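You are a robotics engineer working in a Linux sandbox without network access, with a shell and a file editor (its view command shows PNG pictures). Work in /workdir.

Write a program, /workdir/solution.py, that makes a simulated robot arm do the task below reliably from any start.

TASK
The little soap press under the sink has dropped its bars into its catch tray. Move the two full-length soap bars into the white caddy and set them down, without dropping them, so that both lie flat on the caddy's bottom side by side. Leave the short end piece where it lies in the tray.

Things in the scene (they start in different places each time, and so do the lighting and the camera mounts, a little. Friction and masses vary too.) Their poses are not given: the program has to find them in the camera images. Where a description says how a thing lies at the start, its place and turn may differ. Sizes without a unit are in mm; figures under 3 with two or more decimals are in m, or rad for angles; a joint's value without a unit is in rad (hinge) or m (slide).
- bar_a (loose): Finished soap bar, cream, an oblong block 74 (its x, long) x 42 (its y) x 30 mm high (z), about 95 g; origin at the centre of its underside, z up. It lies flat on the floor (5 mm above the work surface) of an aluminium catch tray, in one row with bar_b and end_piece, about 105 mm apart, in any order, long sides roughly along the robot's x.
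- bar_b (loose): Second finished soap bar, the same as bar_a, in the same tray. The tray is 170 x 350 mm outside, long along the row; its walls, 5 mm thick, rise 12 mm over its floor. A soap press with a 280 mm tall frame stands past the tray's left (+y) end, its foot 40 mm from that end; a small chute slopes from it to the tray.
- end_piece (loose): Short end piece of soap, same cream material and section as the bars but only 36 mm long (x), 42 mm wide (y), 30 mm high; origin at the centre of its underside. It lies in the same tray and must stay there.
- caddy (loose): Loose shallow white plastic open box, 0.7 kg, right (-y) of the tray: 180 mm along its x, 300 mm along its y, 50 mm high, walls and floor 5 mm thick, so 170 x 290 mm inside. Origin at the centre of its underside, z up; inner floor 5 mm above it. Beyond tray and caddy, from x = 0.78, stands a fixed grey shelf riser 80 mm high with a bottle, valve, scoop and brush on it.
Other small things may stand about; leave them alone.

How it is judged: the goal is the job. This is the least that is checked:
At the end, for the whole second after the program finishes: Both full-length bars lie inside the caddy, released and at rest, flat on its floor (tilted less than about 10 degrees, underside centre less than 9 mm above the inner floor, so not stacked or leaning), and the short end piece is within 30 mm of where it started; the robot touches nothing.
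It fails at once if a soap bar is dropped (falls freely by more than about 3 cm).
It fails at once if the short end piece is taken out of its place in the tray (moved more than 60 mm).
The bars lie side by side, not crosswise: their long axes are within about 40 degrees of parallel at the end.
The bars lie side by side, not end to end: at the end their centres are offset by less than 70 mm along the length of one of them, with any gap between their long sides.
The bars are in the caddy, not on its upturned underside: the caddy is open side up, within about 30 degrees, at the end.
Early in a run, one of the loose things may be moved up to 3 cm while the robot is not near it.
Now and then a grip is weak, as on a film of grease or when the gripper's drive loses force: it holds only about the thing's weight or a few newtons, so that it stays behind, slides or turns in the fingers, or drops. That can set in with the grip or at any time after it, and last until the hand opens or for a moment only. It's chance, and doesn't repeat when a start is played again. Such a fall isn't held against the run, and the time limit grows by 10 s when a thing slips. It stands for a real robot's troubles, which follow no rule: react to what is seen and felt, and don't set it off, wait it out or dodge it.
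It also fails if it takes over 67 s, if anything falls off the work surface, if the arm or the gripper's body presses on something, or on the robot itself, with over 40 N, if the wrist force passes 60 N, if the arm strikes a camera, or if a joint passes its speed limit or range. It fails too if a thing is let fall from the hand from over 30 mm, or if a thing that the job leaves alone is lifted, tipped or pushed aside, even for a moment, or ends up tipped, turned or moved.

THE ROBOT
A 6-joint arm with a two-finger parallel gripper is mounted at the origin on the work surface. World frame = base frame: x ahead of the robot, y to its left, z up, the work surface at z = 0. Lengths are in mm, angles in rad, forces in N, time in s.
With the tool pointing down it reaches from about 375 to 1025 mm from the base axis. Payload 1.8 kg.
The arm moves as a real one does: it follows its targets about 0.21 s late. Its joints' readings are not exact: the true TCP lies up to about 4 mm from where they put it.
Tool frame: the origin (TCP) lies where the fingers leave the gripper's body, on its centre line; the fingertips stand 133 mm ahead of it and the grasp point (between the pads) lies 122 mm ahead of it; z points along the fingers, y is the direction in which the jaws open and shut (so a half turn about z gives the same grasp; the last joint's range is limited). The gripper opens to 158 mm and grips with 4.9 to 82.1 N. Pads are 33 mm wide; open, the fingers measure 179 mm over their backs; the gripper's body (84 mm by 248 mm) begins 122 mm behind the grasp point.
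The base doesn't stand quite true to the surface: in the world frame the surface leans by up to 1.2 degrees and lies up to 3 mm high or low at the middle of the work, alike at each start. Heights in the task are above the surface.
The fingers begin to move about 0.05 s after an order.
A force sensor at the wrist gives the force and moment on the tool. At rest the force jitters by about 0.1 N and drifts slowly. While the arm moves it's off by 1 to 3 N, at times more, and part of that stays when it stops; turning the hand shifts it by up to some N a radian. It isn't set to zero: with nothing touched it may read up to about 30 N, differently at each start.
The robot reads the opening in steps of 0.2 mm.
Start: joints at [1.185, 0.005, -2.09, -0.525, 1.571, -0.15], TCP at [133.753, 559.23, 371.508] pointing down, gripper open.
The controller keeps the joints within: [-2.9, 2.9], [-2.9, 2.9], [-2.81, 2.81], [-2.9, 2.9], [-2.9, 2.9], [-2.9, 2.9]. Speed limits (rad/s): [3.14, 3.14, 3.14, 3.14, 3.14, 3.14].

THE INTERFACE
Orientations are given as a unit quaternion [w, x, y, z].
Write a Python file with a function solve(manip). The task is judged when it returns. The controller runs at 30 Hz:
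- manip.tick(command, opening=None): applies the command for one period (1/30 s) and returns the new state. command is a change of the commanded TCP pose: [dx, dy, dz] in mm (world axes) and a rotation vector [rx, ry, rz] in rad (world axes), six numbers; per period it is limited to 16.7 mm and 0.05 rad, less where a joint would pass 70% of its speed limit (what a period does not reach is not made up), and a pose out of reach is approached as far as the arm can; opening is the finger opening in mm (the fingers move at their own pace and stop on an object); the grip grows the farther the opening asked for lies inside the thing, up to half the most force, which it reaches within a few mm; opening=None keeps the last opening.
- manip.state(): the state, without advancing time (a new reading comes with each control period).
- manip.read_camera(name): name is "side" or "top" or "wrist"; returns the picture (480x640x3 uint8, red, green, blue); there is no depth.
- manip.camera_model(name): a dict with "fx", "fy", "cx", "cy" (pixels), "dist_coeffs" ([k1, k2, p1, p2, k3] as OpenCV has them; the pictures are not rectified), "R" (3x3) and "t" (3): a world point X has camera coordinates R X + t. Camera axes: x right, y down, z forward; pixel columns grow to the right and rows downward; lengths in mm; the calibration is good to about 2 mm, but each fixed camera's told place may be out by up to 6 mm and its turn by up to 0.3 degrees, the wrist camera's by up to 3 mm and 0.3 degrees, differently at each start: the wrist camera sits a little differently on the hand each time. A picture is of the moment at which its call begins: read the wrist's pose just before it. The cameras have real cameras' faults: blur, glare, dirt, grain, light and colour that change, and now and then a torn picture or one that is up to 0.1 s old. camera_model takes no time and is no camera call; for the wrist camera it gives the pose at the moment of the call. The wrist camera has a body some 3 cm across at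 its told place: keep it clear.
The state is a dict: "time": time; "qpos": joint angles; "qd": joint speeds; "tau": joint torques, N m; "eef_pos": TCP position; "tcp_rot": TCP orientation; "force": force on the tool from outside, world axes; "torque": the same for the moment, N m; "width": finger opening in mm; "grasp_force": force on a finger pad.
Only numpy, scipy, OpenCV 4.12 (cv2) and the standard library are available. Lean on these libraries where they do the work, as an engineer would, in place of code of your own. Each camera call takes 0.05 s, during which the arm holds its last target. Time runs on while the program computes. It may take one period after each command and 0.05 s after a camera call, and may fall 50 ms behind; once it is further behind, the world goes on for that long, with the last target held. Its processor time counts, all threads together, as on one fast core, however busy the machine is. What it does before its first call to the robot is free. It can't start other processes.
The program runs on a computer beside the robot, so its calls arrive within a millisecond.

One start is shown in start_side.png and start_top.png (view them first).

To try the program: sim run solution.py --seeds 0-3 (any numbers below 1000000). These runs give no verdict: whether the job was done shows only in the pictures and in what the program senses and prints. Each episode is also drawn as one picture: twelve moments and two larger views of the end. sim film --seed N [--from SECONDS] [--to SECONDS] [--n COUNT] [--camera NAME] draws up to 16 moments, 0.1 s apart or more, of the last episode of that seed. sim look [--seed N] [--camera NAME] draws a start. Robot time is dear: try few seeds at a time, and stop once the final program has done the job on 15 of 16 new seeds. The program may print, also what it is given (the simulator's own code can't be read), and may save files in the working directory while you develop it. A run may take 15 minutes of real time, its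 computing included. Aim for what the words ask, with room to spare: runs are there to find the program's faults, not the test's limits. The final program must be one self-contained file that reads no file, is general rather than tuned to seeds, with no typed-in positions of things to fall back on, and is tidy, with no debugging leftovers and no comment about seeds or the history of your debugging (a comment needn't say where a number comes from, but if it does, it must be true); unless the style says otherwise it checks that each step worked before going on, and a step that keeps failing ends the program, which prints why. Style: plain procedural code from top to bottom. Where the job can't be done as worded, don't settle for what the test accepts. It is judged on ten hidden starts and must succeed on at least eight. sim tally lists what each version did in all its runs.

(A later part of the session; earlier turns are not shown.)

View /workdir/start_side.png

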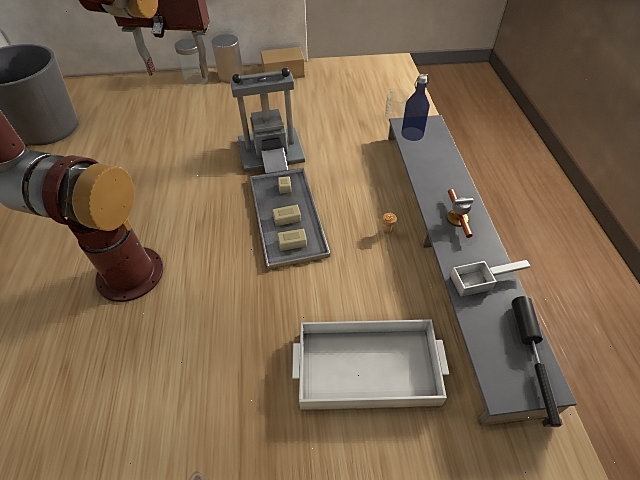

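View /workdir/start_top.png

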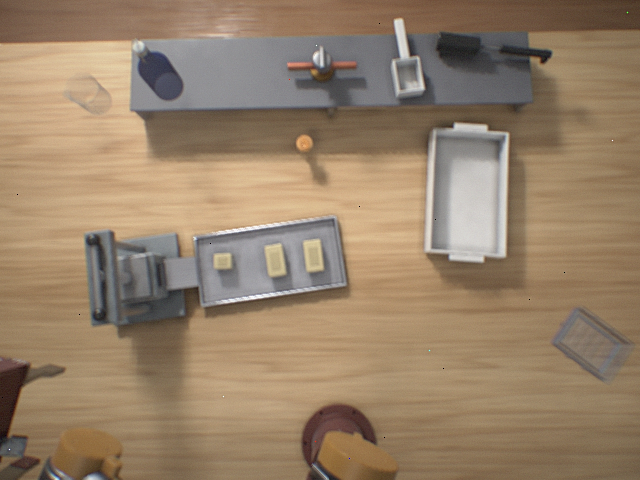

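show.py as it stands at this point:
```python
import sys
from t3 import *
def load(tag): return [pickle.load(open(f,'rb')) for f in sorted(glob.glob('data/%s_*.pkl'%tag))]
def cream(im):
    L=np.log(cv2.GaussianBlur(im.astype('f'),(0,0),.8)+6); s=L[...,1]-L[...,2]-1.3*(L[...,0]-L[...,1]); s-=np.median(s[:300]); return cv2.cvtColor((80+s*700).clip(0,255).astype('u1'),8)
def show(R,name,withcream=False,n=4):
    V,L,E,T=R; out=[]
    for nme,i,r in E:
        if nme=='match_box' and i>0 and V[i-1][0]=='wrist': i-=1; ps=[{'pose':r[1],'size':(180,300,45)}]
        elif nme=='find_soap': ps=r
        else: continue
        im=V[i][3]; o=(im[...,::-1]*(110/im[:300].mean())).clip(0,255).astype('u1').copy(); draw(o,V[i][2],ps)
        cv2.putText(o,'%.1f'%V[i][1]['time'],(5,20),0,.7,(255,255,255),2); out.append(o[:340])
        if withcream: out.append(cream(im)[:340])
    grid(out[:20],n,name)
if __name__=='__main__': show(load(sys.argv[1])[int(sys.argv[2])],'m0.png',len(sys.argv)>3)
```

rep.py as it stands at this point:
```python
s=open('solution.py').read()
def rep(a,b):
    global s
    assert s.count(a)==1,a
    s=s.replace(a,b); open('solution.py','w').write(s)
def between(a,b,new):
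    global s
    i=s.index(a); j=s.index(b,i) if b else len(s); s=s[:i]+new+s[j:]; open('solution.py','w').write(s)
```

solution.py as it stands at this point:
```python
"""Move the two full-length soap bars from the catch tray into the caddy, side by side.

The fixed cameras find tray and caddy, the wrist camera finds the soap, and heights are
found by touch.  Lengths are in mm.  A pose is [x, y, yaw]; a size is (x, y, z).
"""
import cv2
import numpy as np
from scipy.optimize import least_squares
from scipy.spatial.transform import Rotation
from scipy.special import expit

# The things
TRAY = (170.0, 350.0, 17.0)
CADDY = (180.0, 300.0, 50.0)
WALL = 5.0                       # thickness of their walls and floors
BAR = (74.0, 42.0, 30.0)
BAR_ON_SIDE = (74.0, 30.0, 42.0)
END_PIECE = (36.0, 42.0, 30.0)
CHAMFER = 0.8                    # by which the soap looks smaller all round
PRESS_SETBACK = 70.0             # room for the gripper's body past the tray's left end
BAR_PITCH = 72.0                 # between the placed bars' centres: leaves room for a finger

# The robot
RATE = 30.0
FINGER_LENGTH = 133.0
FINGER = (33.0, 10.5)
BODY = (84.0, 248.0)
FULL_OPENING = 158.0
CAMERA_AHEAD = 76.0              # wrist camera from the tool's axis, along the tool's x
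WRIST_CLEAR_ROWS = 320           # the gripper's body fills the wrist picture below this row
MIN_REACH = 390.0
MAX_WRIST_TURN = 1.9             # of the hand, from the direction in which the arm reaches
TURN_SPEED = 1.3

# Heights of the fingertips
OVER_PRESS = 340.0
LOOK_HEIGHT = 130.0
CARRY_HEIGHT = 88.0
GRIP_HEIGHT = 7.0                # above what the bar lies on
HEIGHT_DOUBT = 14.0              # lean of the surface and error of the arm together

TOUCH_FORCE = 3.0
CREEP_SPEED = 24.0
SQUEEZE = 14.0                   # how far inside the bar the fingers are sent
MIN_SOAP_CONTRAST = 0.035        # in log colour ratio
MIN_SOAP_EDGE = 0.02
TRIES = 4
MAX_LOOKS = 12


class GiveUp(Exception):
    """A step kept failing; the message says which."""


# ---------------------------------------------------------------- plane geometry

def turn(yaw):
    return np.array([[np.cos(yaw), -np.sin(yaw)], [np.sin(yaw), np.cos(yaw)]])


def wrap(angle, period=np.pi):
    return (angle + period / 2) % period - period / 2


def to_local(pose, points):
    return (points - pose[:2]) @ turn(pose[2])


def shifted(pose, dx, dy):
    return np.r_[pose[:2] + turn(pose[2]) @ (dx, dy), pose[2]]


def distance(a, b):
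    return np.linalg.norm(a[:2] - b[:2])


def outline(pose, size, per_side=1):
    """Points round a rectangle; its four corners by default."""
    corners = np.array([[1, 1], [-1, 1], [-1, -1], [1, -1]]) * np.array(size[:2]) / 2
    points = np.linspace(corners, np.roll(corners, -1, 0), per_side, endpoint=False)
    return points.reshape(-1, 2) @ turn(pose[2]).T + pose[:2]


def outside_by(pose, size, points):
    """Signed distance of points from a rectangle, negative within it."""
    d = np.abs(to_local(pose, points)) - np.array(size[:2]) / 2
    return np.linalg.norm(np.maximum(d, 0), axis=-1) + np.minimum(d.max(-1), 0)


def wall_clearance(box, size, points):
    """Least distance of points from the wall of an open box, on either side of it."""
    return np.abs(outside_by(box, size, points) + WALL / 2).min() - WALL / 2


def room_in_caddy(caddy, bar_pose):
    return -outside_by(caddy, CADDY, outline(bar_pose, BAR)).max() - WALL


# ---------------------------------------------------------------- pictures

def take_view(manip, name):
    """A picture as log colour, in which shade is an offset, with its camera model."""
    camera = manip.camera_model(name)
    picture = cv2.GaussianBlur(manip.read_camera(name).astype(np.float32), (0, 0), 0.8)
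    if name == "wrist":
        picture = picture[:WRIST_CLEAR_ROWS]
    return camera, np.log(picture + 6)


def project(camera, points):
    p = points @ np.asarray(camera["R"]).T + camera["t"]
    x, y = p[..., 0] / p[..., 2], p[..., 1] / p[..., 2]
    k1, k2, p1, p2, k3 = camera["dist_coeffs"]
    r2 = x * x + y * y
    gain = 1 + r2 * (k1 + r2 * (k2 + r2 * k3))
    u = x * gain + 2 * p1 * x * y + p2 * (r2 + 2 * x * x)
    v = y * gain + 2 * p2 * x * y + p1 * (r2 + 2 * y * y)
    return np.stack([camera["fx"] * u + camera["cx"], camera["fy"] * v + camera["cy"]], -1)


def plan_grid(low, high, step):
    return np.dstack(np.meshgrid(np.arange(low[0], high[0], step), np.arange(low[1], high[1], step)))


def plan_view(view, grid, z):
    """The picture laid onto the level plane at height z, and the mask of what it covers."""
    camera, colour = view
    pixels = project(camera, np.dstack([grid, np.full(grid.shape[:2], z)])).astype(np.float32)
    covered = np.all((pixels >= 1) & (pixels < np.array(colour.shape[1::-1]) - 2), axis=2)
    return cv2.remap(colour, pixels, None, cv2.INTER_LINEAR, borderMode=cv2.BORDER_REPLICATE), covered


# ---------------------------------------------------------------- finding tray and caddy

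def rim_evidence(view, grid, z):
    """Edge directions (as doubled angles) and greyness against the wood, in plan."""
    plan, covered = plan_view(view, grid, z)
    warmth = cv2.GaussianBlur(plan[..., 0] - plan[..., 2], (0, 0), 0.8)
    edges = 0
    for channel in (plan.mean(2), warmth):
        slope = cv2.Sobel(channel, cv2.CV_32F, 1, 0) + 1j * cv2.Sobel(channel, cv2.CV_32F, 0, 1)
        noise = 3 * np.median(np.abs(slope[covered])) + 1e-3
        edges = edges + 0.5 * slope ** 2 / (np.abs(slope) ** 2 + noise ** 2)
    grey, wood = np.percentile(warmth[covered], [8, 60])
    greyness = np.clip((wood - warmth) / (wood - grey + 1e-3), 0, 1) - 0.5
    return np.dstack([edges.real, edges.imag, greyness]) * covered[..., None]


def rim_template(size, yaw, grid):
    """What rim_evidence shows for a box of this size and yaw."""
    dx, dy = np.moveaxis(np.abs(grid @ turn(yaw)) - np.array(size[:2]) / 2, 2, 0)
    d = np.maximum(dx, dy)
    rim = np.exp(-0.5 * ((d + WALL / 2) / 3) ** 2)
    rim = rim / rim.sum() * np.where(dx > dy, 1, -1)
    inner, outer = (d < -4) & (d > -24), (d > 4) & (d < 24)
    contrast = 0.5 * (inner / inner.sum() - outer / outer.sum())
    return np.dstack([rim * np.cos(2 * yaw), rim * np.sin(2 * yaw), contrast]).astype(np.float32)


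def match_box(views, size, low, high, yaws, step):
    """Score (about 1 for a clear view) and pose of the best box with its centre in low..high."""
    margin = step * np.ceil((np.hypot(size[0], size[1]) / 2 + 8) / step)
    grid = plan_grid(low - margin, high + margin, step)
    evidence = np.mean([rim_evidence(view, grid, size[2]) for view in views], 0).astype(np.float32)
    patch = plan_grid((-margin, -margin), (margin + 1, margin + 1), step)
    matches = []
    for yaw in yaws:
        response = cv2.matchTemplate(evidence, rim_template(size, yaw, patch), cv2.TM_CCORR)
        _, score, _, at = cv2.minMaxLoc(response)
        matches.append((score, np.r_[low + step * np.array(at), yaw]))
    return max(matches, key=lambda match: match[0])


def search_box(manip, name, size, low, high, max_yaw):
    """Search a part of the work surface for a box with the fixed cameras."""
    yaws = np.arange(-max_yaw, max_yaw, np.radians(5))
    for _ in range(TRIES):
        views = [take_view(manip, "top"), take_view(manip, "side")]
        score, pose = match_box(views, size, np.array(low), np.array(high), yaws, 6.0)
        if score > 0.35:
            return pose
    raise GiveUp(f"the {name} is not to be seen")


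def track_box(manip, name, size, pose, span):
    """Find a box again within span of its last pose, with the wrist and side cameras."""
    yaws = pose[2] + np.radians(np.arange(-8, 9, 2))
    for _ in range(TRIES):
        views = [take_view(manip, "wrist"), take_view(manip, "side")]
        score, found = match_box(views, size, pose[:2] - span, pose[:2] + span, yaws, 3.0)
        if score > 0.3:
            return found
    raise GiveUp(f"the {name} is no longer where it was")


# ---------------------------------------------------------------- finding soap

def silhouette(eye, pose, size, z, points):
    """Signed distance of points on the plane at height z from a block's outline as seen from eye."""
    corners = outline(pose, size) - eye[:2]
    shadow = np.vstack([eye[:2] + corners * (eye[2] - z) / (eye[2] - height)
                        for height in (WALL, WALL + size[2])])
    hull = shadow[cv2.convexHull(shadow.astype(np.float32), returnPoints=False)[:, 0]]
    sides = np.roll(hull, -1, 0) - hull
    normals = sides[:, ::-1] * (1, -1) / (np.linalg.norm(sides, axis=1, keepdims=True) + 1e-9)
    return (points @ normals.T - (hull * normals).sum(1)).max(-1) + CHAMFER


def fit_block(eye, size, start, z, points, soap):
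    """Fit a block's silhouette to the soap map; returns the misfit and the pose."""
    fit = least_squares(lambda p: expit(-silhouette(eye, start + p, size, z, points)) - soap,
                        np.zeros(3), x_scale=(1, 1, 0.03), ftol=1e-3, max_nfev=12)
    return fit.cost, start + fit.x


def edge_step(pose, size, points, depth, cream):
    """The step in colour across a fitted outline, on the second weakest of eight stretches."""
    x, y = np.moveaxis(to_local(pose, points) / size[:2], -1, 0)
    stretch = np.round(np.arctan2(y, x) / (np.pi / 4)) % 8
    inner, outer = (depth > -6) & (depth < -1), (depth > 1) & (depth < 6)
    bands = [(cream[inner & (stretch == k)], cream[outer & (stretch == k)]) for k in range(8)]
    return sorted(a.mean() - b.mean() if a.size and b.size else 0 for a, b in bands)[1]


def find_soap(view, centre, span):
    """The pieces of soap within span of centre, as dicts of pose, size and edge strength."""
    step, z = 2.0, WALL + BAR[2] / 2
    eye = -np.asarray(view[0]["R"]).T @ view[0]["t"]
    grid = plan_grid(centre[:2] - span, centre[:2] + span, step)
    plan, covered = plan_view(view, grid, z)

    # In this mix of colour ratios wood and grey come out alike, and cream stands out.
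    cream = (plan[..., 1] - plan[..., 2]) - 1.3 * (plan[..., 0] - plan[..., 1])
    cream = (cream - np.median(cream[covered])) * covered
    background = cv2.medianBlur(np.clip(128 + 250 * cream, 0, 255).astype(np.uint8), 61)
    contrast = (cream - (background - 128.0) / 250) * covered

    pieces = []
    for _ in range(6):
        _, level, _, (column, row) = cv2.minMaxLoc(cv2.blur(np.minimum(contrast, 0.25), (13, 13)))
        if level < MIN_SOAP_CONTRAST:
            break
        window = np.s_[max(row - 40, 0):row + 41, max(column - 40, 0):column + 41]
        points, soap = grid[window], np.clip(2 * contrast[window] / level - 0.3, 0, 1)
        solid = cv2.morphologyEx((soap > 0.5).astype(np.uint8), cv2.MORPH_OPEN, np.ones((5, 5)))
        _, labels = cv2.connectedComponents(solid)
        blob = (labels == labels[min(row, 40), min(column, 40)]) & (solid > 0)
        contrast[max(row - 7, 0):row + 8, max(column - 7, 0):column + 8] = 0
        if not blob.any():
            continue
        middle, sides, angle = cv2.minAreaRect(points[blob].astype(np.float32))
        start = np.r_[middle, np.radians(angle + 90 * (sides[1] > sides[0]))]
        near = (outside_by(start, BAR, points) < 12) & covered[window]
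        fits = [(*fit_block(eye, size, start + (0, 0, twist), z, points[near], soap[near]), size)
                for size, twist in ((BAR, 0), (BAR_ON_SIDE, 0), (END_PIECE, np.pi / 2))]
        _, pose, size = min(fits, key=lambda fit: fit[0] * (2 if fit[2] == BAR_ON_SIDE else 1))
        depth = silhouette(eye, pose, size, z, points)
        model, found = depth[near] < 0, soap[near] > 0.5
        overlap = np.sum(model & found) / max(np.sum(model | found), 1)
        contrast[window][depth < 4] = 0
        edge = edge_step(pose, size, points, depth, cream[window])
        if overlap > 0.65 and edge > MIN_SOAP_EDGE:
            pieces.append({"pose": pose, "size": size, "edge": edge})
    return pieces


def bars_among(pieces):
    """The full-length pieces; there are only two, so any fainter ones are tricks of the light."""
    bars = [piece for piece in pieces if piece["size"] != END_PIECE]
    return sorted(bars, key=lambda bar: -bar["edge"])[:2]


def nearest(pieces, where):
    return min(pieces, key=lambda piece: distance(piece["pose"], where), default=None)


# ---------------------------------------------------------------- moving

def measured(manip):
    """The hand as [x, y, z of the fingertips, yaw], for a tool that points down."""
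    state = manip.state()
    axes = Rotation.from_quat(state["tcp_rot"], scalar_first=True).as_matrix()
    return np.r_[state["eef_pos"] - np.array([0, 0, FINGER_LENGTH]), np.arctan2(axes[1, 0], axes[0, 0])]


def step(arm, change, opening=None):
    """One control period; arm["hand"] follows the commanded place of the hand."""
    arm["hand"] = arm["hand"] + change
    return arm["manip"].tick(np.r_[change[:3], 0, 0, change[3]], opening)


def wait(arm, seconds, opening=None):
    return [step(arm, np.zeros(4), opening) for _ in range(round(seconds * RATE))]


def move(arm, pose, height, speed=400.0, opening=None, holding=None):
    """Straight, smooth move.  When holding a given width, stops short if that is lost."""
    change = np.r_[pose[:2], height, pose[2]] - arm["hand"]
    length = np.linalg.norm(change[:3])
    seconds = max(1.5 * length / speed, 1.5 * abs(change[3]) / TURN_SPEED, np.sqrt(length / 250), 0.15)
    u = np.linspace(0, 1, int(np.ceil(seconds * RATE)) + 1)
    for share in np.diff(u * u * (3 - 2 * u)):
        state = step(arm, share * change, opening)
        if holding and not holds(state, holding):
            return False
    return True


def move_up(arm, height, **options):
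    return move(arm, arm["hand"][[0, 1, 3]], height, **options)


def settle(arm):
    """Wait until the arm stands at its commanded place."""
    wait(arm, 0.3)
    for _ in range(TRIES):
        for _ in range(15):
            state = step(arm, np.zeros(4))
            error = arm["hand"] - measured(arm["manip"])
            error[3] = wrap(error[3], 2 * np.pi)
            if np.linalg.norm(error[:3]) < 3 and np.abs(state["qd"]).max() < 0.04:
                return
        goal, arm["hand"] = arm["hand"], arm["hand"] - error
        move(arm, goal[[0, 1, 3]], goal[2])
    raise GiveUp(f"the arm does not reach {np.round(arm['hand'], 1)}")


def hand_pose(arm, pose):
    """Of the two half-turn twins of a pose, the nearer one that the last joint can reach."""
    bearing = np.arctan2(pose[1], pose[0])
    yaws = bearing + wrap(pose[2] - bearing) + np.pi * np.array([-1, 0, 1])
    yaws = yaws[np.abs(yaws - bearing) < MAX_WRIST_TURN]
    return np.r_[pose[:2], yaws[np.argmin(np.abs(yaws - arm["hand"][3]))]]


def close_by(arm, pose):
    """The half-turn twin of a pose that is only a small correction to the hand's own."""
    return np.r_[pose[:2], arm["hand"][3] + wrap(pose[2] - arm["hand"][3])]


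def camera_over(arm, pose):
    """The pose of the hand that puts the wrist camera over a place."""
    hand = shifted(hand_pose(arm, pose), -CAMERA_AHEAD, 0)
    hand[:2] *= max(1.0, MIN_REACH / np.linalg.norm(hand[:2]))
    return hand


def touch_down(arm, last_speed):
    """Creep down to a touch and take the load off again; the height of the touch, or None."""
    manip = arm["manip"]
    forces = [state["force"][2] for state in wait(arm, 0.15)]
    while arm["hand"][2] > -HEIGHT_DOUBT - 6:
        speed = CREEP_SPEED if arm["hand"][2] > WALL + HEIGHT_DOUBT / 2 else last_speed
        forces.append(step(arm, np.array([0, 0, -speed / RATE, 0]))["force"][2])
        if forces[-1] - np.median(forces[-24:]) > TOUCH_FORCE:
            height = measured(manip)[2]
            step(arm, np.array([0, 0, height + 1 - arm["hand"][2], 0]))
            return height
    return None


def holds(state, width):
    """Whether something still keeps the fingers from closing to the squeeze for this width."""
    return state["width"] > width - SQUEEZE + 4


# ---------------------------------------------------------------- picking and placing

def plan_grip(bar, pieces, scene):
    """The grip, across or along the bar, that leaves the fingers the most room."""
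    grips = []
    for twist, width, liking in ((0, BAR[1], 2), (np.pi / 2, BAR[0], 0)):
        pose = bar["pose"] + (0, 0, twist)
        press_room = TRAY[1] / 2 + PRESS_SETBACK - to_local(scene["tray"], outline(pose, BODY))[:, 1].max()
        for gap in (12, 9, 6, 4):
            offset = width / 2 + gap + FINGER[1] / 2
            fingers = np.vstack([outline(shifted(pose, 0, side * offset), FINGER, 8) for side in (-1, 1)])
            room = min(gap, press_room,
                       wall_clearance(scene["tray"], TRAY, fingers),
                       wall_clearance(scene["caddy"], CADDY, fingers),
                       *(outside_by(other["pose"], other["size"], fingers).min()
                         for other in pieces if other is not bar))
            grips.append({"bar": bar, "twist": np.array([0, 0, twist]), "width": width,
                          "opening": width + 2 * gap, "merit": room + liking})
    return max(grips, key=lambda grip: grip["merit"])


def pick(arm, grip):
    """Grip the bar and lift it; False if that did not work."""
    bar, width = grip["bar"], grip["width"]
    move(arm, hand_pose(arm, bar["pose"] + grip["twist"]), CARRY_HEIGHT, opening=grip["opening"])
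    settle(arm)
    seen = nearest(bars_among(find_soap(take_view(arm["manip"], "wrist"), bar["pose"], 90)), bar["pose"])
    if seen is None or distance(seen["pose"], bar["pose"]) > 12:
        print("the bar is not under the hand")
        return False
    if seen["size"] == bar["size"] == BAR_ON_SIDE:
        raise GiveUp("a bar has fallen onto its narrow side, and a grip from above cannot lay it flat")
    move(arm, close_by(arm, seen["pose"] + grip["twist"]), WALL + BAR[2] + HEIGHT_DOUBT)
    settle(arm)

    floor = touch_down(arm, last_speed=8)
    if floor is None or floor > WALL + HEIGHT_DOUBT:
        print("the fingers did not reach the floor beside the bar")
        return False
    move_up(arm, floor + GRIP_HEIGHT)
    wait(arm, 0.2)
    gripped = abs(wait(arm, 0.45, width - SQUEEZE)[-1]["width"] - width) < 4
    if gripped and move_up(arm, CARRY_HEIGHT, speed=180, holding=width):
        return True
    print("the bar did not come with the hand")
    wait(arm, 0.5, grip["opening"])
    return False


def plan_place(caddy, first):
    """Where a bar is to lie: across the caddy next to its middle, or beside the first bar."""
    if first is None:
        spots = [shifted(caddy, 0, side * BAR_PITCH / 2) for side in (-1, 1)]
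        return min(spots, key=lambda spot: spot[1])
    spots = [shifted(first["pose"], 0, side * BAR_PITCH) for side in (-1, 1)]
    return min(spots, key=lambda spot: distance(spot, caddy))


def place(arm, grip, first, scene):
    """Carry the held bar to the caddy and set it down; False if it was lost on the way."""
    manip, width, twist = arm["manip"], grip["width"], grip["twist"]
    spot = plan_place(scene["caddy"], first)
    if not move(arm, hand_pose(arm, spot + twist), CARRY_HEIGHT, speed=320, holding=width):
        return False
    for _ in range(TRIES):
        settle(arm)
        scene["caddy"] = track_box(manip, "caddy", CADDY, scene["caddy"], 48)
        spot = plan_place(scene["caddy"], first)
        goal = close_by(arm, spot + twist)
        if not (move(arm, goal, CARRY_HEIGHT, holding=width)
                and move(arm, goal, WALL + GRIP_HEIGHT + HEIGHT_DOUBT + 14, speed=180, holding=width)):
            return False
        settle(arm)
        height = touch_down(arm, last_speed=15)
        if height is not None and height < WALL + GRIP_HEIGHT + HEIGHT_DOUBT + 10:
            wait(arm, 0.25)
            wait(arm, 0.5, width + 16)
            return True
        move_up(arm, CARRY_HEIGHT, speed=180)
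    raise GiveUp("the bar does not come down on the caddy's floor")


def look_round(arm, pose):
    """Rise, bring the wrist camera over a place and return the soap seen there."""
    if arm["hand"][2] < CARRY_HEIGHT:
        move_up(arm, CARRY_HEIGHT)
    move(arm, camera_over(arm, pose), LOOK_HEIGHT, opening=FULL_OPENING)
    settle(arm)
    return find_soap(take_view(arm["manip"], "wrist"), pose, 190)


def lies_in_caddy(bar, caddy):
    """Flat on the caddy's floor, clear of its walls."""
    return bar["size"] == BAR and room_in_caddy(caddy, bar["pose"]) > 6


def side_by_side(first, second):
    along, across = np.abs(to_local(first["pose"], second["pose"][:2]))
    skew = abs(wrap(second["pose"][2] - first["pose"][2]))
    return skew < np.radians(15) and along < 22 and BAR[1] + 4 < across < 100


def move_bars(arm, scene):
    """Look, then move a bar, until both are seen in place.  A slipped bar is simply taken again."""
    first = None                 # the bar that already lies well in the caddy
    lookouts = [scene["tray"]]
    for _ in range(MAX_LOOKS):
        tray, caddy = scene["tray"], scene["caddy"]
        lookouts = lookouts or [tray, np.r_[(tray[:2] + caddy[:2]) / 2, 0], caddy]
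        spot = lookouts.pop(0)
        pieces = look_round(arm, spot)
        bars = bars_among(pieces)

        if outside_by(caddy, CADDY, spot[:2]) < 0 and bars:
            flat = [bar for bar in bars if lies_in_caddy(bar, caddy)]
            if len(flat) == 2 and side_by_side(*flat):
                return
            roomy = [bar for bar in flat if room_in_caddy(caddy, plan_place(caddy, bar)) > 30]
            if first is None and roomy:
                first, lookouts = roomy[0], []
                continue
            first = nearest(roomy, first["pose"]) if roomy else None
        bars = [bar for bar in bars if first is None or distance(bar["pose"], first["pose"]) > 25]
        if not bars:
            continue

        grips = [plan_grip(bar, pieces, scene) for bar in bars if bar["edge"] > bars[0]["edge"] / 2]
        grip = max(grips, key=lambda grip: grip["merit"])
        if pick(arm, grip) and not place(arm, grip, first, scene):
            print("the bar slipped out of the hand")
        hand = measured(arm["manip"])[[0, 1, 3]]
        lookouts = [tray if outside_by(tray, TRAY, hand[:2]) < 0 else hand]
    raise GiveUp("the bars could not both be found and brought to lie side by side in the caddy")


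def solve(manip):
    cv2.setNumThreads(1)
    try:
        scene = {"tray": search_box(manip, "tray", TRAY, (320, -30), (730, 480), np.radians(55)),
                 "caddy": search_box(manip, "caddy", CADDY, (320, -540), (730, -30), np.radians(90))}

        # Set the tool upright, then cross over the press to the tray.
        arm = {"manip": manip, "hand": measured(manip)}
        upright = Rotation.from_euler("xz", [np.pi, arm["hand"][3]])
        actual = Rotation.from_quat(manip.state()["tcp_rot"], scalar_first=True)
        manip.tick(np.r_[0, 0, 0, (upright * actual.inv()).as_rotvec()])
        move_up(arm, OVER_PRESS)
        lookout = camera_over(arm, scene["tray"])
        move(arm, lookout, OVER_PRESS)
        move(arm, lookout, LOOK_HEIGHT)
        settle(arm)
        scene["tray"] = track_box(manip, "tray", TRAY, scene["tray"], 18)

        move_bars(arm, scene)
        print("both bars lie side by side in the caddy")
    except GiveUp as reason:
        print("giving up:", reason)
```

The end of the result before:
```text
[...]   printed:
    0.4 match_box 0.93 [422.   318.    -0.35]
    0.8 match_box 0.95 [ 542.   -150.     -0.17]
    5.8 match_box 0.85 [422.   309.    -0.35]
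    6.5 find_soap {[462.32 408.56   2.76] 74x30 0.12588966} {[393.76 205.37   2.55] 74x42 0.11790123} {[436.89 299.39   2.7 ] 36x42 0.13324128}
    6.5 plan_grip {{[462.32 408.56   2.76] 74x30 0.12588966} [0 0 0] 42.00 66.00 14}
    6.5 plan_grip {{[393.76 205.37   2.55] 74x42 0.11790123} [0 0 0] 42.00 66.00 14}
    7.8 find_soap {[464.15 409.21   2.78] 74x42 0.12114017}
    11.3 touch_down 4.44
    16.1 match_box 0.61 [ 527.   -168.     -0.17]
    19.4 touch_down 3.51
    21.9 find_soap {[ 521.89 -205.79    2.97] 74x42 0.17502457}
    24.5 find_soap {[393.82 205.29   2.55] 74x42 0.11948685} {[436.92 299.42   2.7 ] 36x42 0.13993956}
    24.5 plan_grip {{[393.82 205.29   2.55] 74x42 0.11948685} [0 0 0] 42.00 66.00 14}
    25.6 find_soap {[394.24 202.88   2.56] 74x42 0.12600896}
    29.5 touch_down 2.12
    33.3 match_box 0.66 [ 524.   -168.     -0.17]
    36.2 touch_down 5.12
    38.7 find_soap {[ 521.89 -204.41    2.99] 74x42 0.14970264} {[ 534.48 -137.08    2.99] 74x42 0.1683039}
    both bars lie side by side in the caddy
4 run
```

```bash
cd /workdir; python3 -c "
from show import *
Rs=load('d')
R=[r for r in Rs if '174.' in r[3][0]][0]; show(R,'m0.png',True)
R=[r for r in Rs if '312.' in r[3][0]][0]; show(R,'m1.png',n=3)
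"
```

View /workdir/m0.png

View /workdir/m1.png

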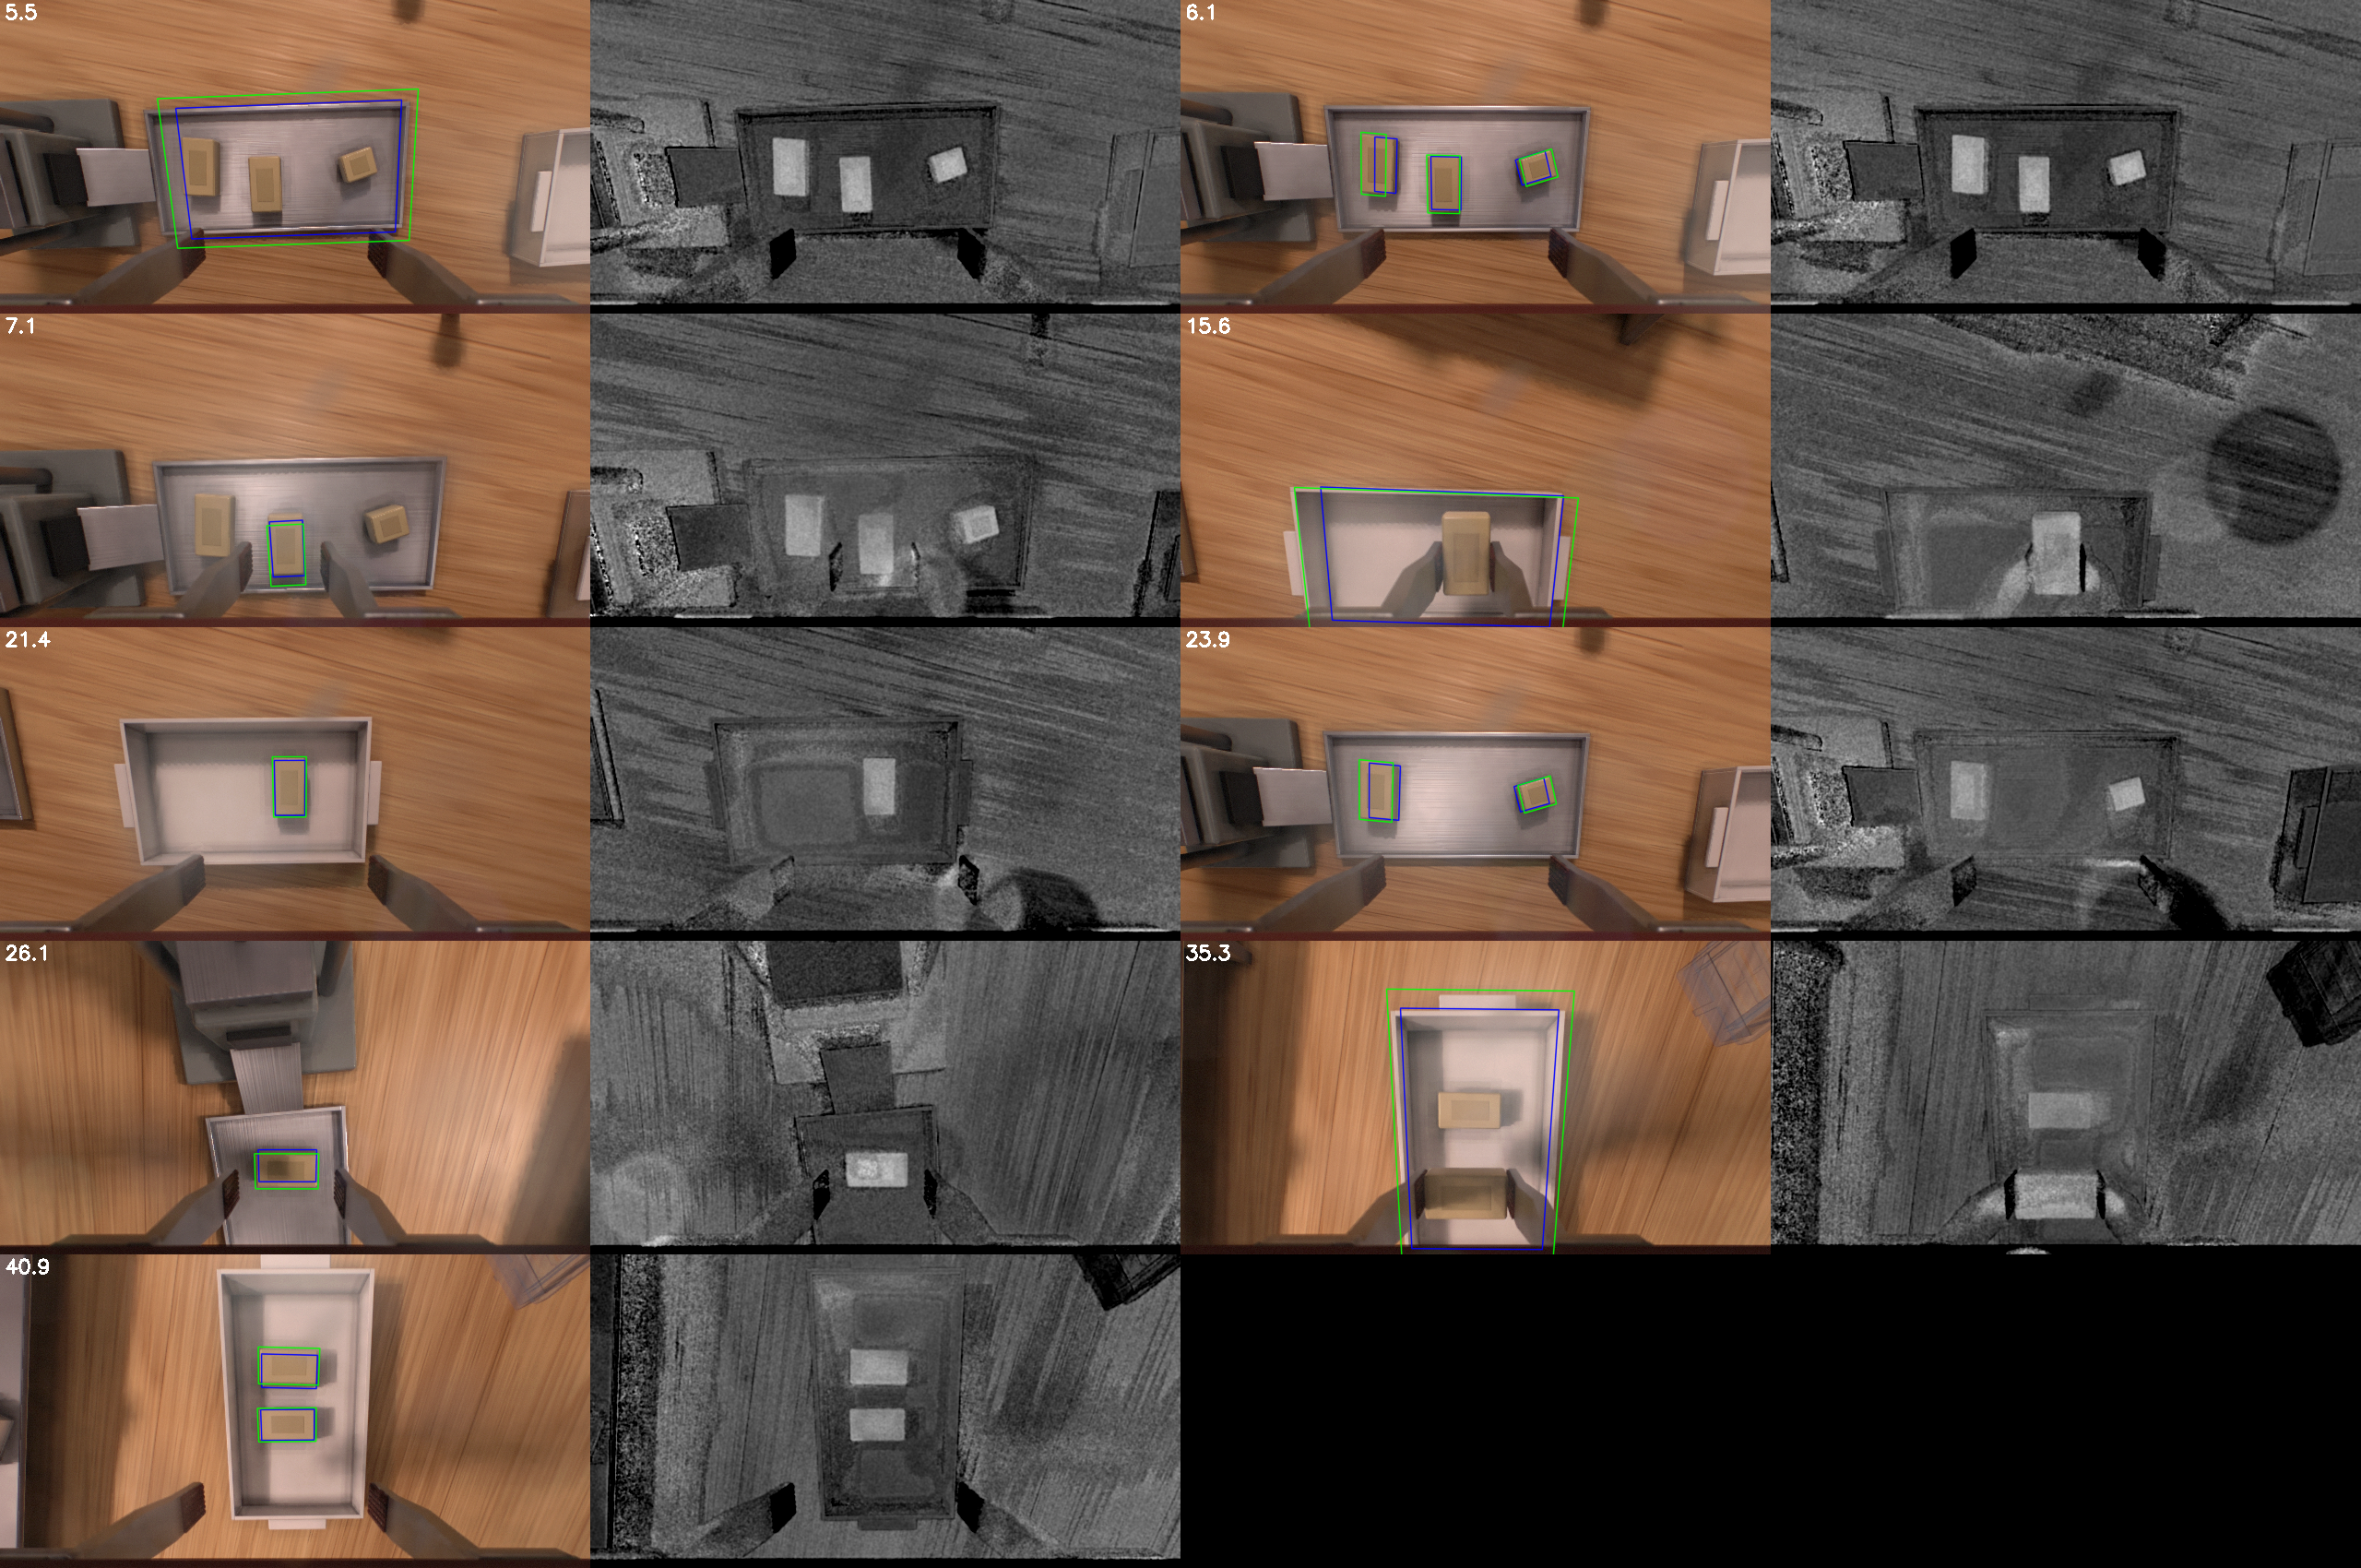

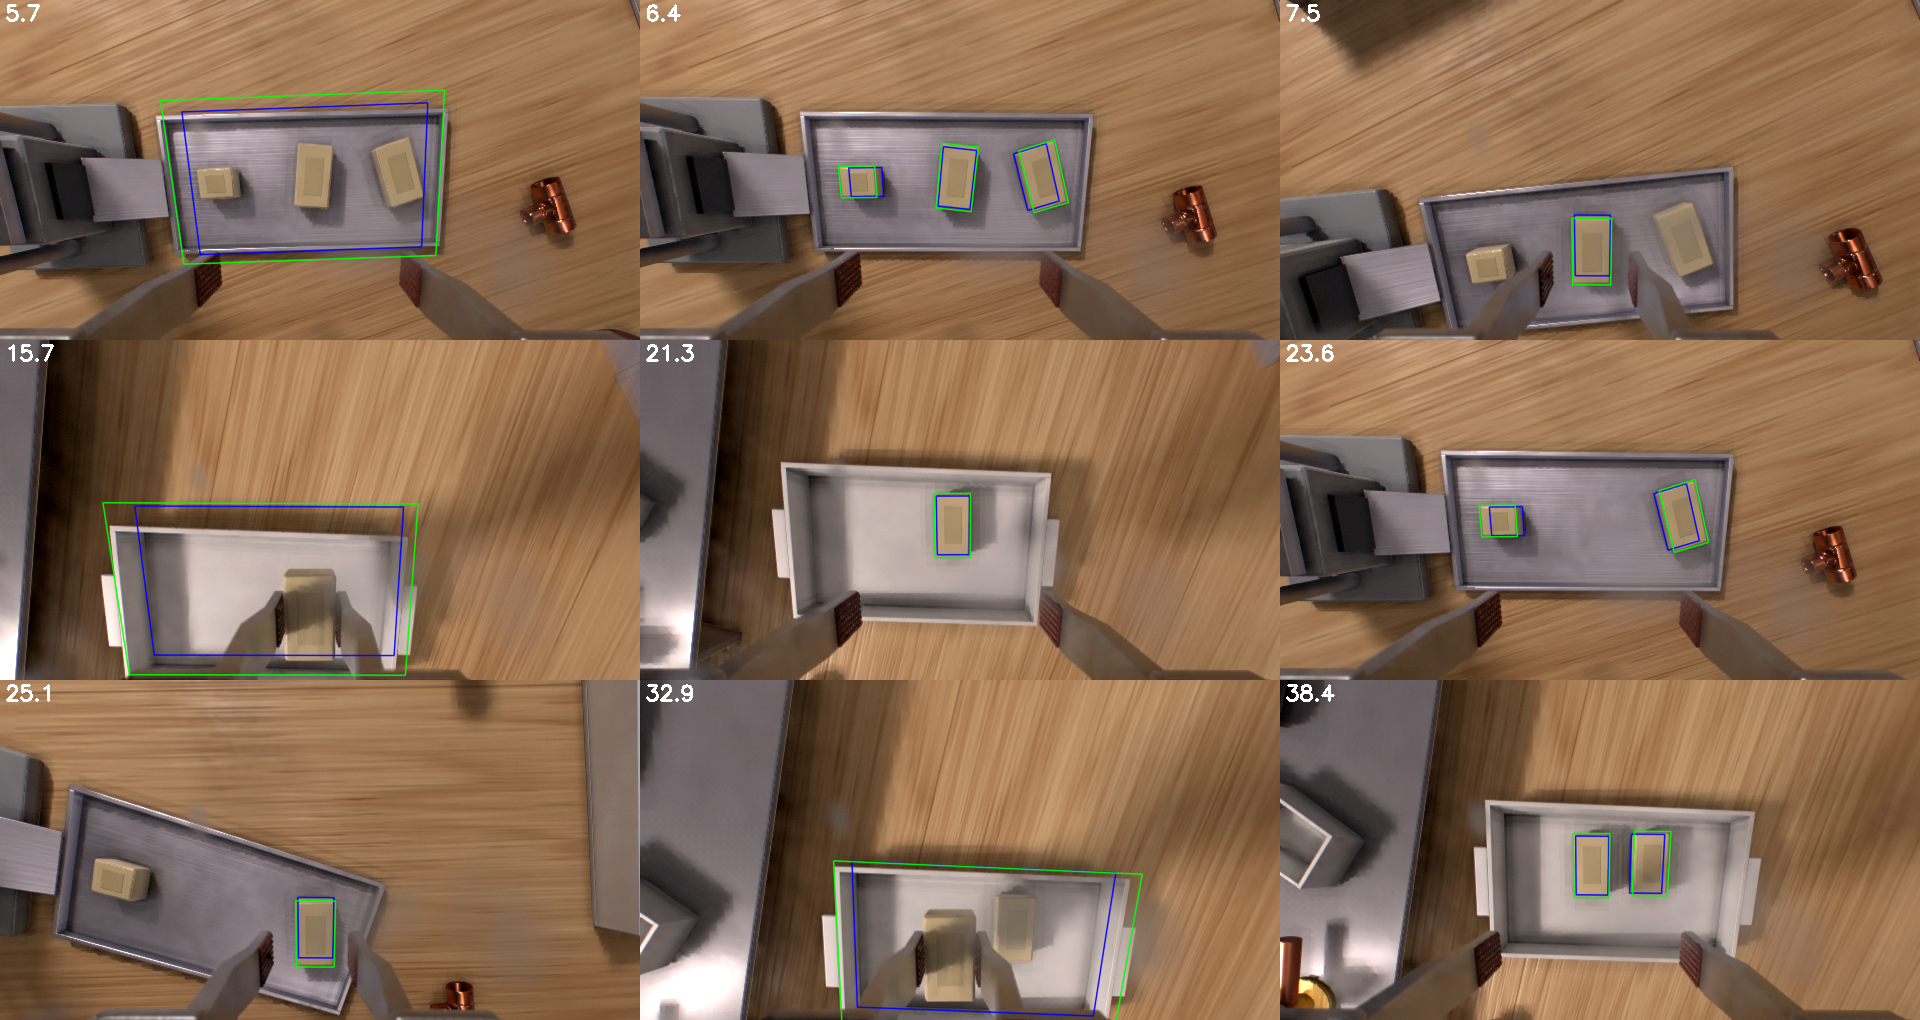

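```bash
cd /workdir; cp solution.py old.py; python3 - <<'E'
from rep import *
rep('''def edge_step(''','''def soap_likeness(colours, blob):
    """From 0 for the colours round a blob to 1 for its own, by Fisher's linear discriminant."""
    away = cv2.distanceTransform((~blob).astype(np.uint8), cv2.DIST_L2, 3)
    own, around = colours[blob], colours[(away > 2) & (away < 8)]
    difference = np.median(own, 0) - np.median(around, 0)
    weights = np.linalg.solve(np.cov(own.T) + np.cov(around.T) + 1e-5 * np.eye(3), difference)
    share = (colours - np.median(around, 0)) @ weights / (difference @ weights + 1e-9)
    return np.clip(2 * share - 0.3, 0, 1)


def edge_step(''')
rep('''        points, soap = grid[window], np.clip(2 * contrast[window] / level - 0.3, 0, 1)
        solid = cv2.morphologyEx((soap > 0.5).astype(np.uint8), cv2.MORPH_OPEN, np.ones((5, 5)))
''','''        solid = (contrast[window] > 0.45 * level).astype(np.uint8)
        solid = cv2.morphologyEx(solid, cv2.MORPH_OPEN, np.ones((5, 5)))
''')
rep('''        if not blob.any():
            continue
''','''        if not 100 < blob.sum() < blob.size / 2:
            continue
        points, soap = grid[window], soap_likeness(plan[window], blob)
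''')
E
cat > t5.py <<'E'
from show import *
import solution, old
for mod in (old,solution):
  errs=[];edges=[];side=0;extra=0;miss=0
  for tag in sys.argv[1:]:
    for V,L,E,T in load(tag):
        prev=None
        for n,i,r in E:
            if n=='find_soap':
                v=take_view(M(V[i]),'wrist'); eye=-v[0]['R'].T@v[0]['t']; look=eye[2]>335
                ps=mod.find_soap(v,eye if look else V[i][1]['eef_pos'],190 if look else 90)
                side+=sum(p['size']==BAR_ON_SIDE for p in ps)
                for p in ps:
                    if all(distance(p['pose'],q['pose'])>15 for q in r): extra+=1; print('  extra',tag,T[0][19:35],round(V[i][1]['time']),p)
                    else: edges.append(p['edge'])
                for q in r:
                    if all(distance(p['pose'],q['pose'])>15 for p in ps) and q.get('quality',1)>.77: miss+=1; print('  miss',tag,T[0][19:35],round(V[i][1]['time']),q)
                if look: prev=ps
                elif bars_among(ps):
                    a=nearest(bars_among(ps),V[i][1]['eef_pos']); b=nearest(prev,a['pose']); errs.append([distance(a['pose'],b['pose']),abs(wrap(a['pose'][2]-b['pose'][2]))*57])
  errs=np.array(errs); print(mod.__name__,'side',side,'extra',extra,'miss',miss,np.sort(errs,0)[-6:].T,errs.mean(0),np.sort(edges)[:10]*10)
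E
python3 t5.py a b c d
cat > t6.py <<'E'
from show import *
import solution
T0=solution.rim_template
cases=[]
for tag in sys.argv[1:]:
    for V,L,E,T in load(tag):
        init=[e for e in E if e[0]=='match_box'][1][2][1]
        for k,(n,i,r) in enumerate(E):
            if n=='match_box' and V[i-1][0]=='wrist' and r[1][1]<0:
                nx=[e for e in E[k:] if e[0]=='find_soap']
                if not nx: continue
                v=lambda j:take_view(M(V[j]),V[j][0])
                gt=match_box([v(nx[0][1])],(180,300,42),r[1][:2]-40,r[1][:2]+40,r[1][2]+np.radians(np.arange(-6,7,2)),3.)
                cases.append(([v(i-1),v(i)],init,gt[1]))
for w,z in ((1,50),(2,50),(3,50),(1,43),(2,43),(3,43)):
    solution.rim_template=lambda *a:T0(*a)*np.float32([1,1,w])
    R=[match_box(vs,(180,300,z),p[:2]-48,p[:2]+48,p[2]+np.radians(np.arange(-8,9,2)),3.) for vs,p,g in cases]
    e=np.array([distance(r[1],c[2]) for r,c in zip(R,cases)]); print(w,z,len(e),e.mean(),np.sort(e)[-8:],min(r[0] for r in R))
E
python3 t6.py b c d
```

```text
  miss a [524.   354.     7 {'pose': array([530.34, 349.86,   3.04]), 'size': (36.0, 42.0, 30.0), 'quality': np.float64(0.825503355704698)}
  miss a [584.   258.     6 {'pose': array([555.83, 152.82,   2.97]), 'size': (36.0, 42.0, 30.0), 'quality': np.float64(0.9259259259259259)}
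  extra c [452.   228.     32 {'pose': array([709.92,  67.85,   4.58]), 'size': (36.0, 42.0, 30.0), 'edge': np.float32(0.021642132)}
  extra d [542.   210.     8 {'pose': array([528.04, 303.67,   0.14]), 'size': (74.0, 42.0, 30.0), 'edge': np.float32(0.15832394)}
old side 8 extra 2 miss 2 [[ 3.5   3.88  4.21  4.67  5.13 10.57]
 [ 1.15  1.29  1.34  1.46  2.    2.93]] [2.3  0.48] [0.26 0.31 0.33 0.36 0.36 0.4  0.41 0.43 0.43 0.45]
  miss a [524.   354.     7 {'pose': array([530.34, 349.86,   3.04]), 'size': (36.0, 42.0, 30.0), 'quality': np.float64(0.825503355704698)}
  miss a [584.   258.     6 {'pose': array([555.83, 152.82,   2.97]), 'size': (36.0, 42.0, 30.0), 'quality': np.float64(0.9259259259259259)}
  miss b [524.   354.     39 {'pose': array([ 540.01, -251.46,    0.27]), 'size': (74.0, 42.0, 30.0), 'quality': np.float64(0.853416149068323), 'edge': 0.07599319517612457}
  miss c [578.   210.     18 {'pose': array([ 468.31, -256.25,    2.02]), 'size': (74.0, 42.0, 30.0), 'quality': np.float64(0.9261672095548317), 'edge': 0.13376036286354065}
  extra d [542.   210.     8 {'pose': array([527.21, 303.39,   3.27]), 'size': (74.0, 42.0, 30.0), 'edge': np.float32(0.17036083)}
  miss d [428.   174.     7 {'pose': array([394.69, 198.08,   0.24]), 'size': (74.0, 42.0, 30.0), 'edge': np.float32(0.035837837)}
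solution side 6 extra 1 miss 5 [[3.82 3.82 3.98 4.   4.15 4.52]
 [0.61 0.64 0.65 0.75 0.79 0.95]] [2.02 0.26] [0.21 0.29 0.33 0.34 0.43 0.44 0.44 0.45 0.46 0.55]
1 50 41 7.856191614984808 [11.05 11.05 11.05 14.14 14.56 16.12 17.12 29.02] 0.46898436546325684
2 50 41 7.190482503337999 [ 9.43 11.05 11.05 11.05 13.6  14.04 14.56 29.02] 0.6563544273376465
3 50 41 6.527687811629777 [ 9.43  9.43  9.43 11.05 11.05 11.05 14.04 14.56] 0.8424080610275269
1 43 41 5.507266466059464 [ 8.06  8.06  8.06  8.06 11.18 14.56 14.87 17.12] 0.4639438986778259
2 43 41 5.335908820673044 [ 8.06  8.06  8.06  8.06 11.18 12.08 14.56 17.12] 0.6336952447891235
3 43 41 5.471551461891688 [ 8.06  8.06  8.06  8.06 11.18 14.56 14.87 17.12] 0.8276978135108948
```

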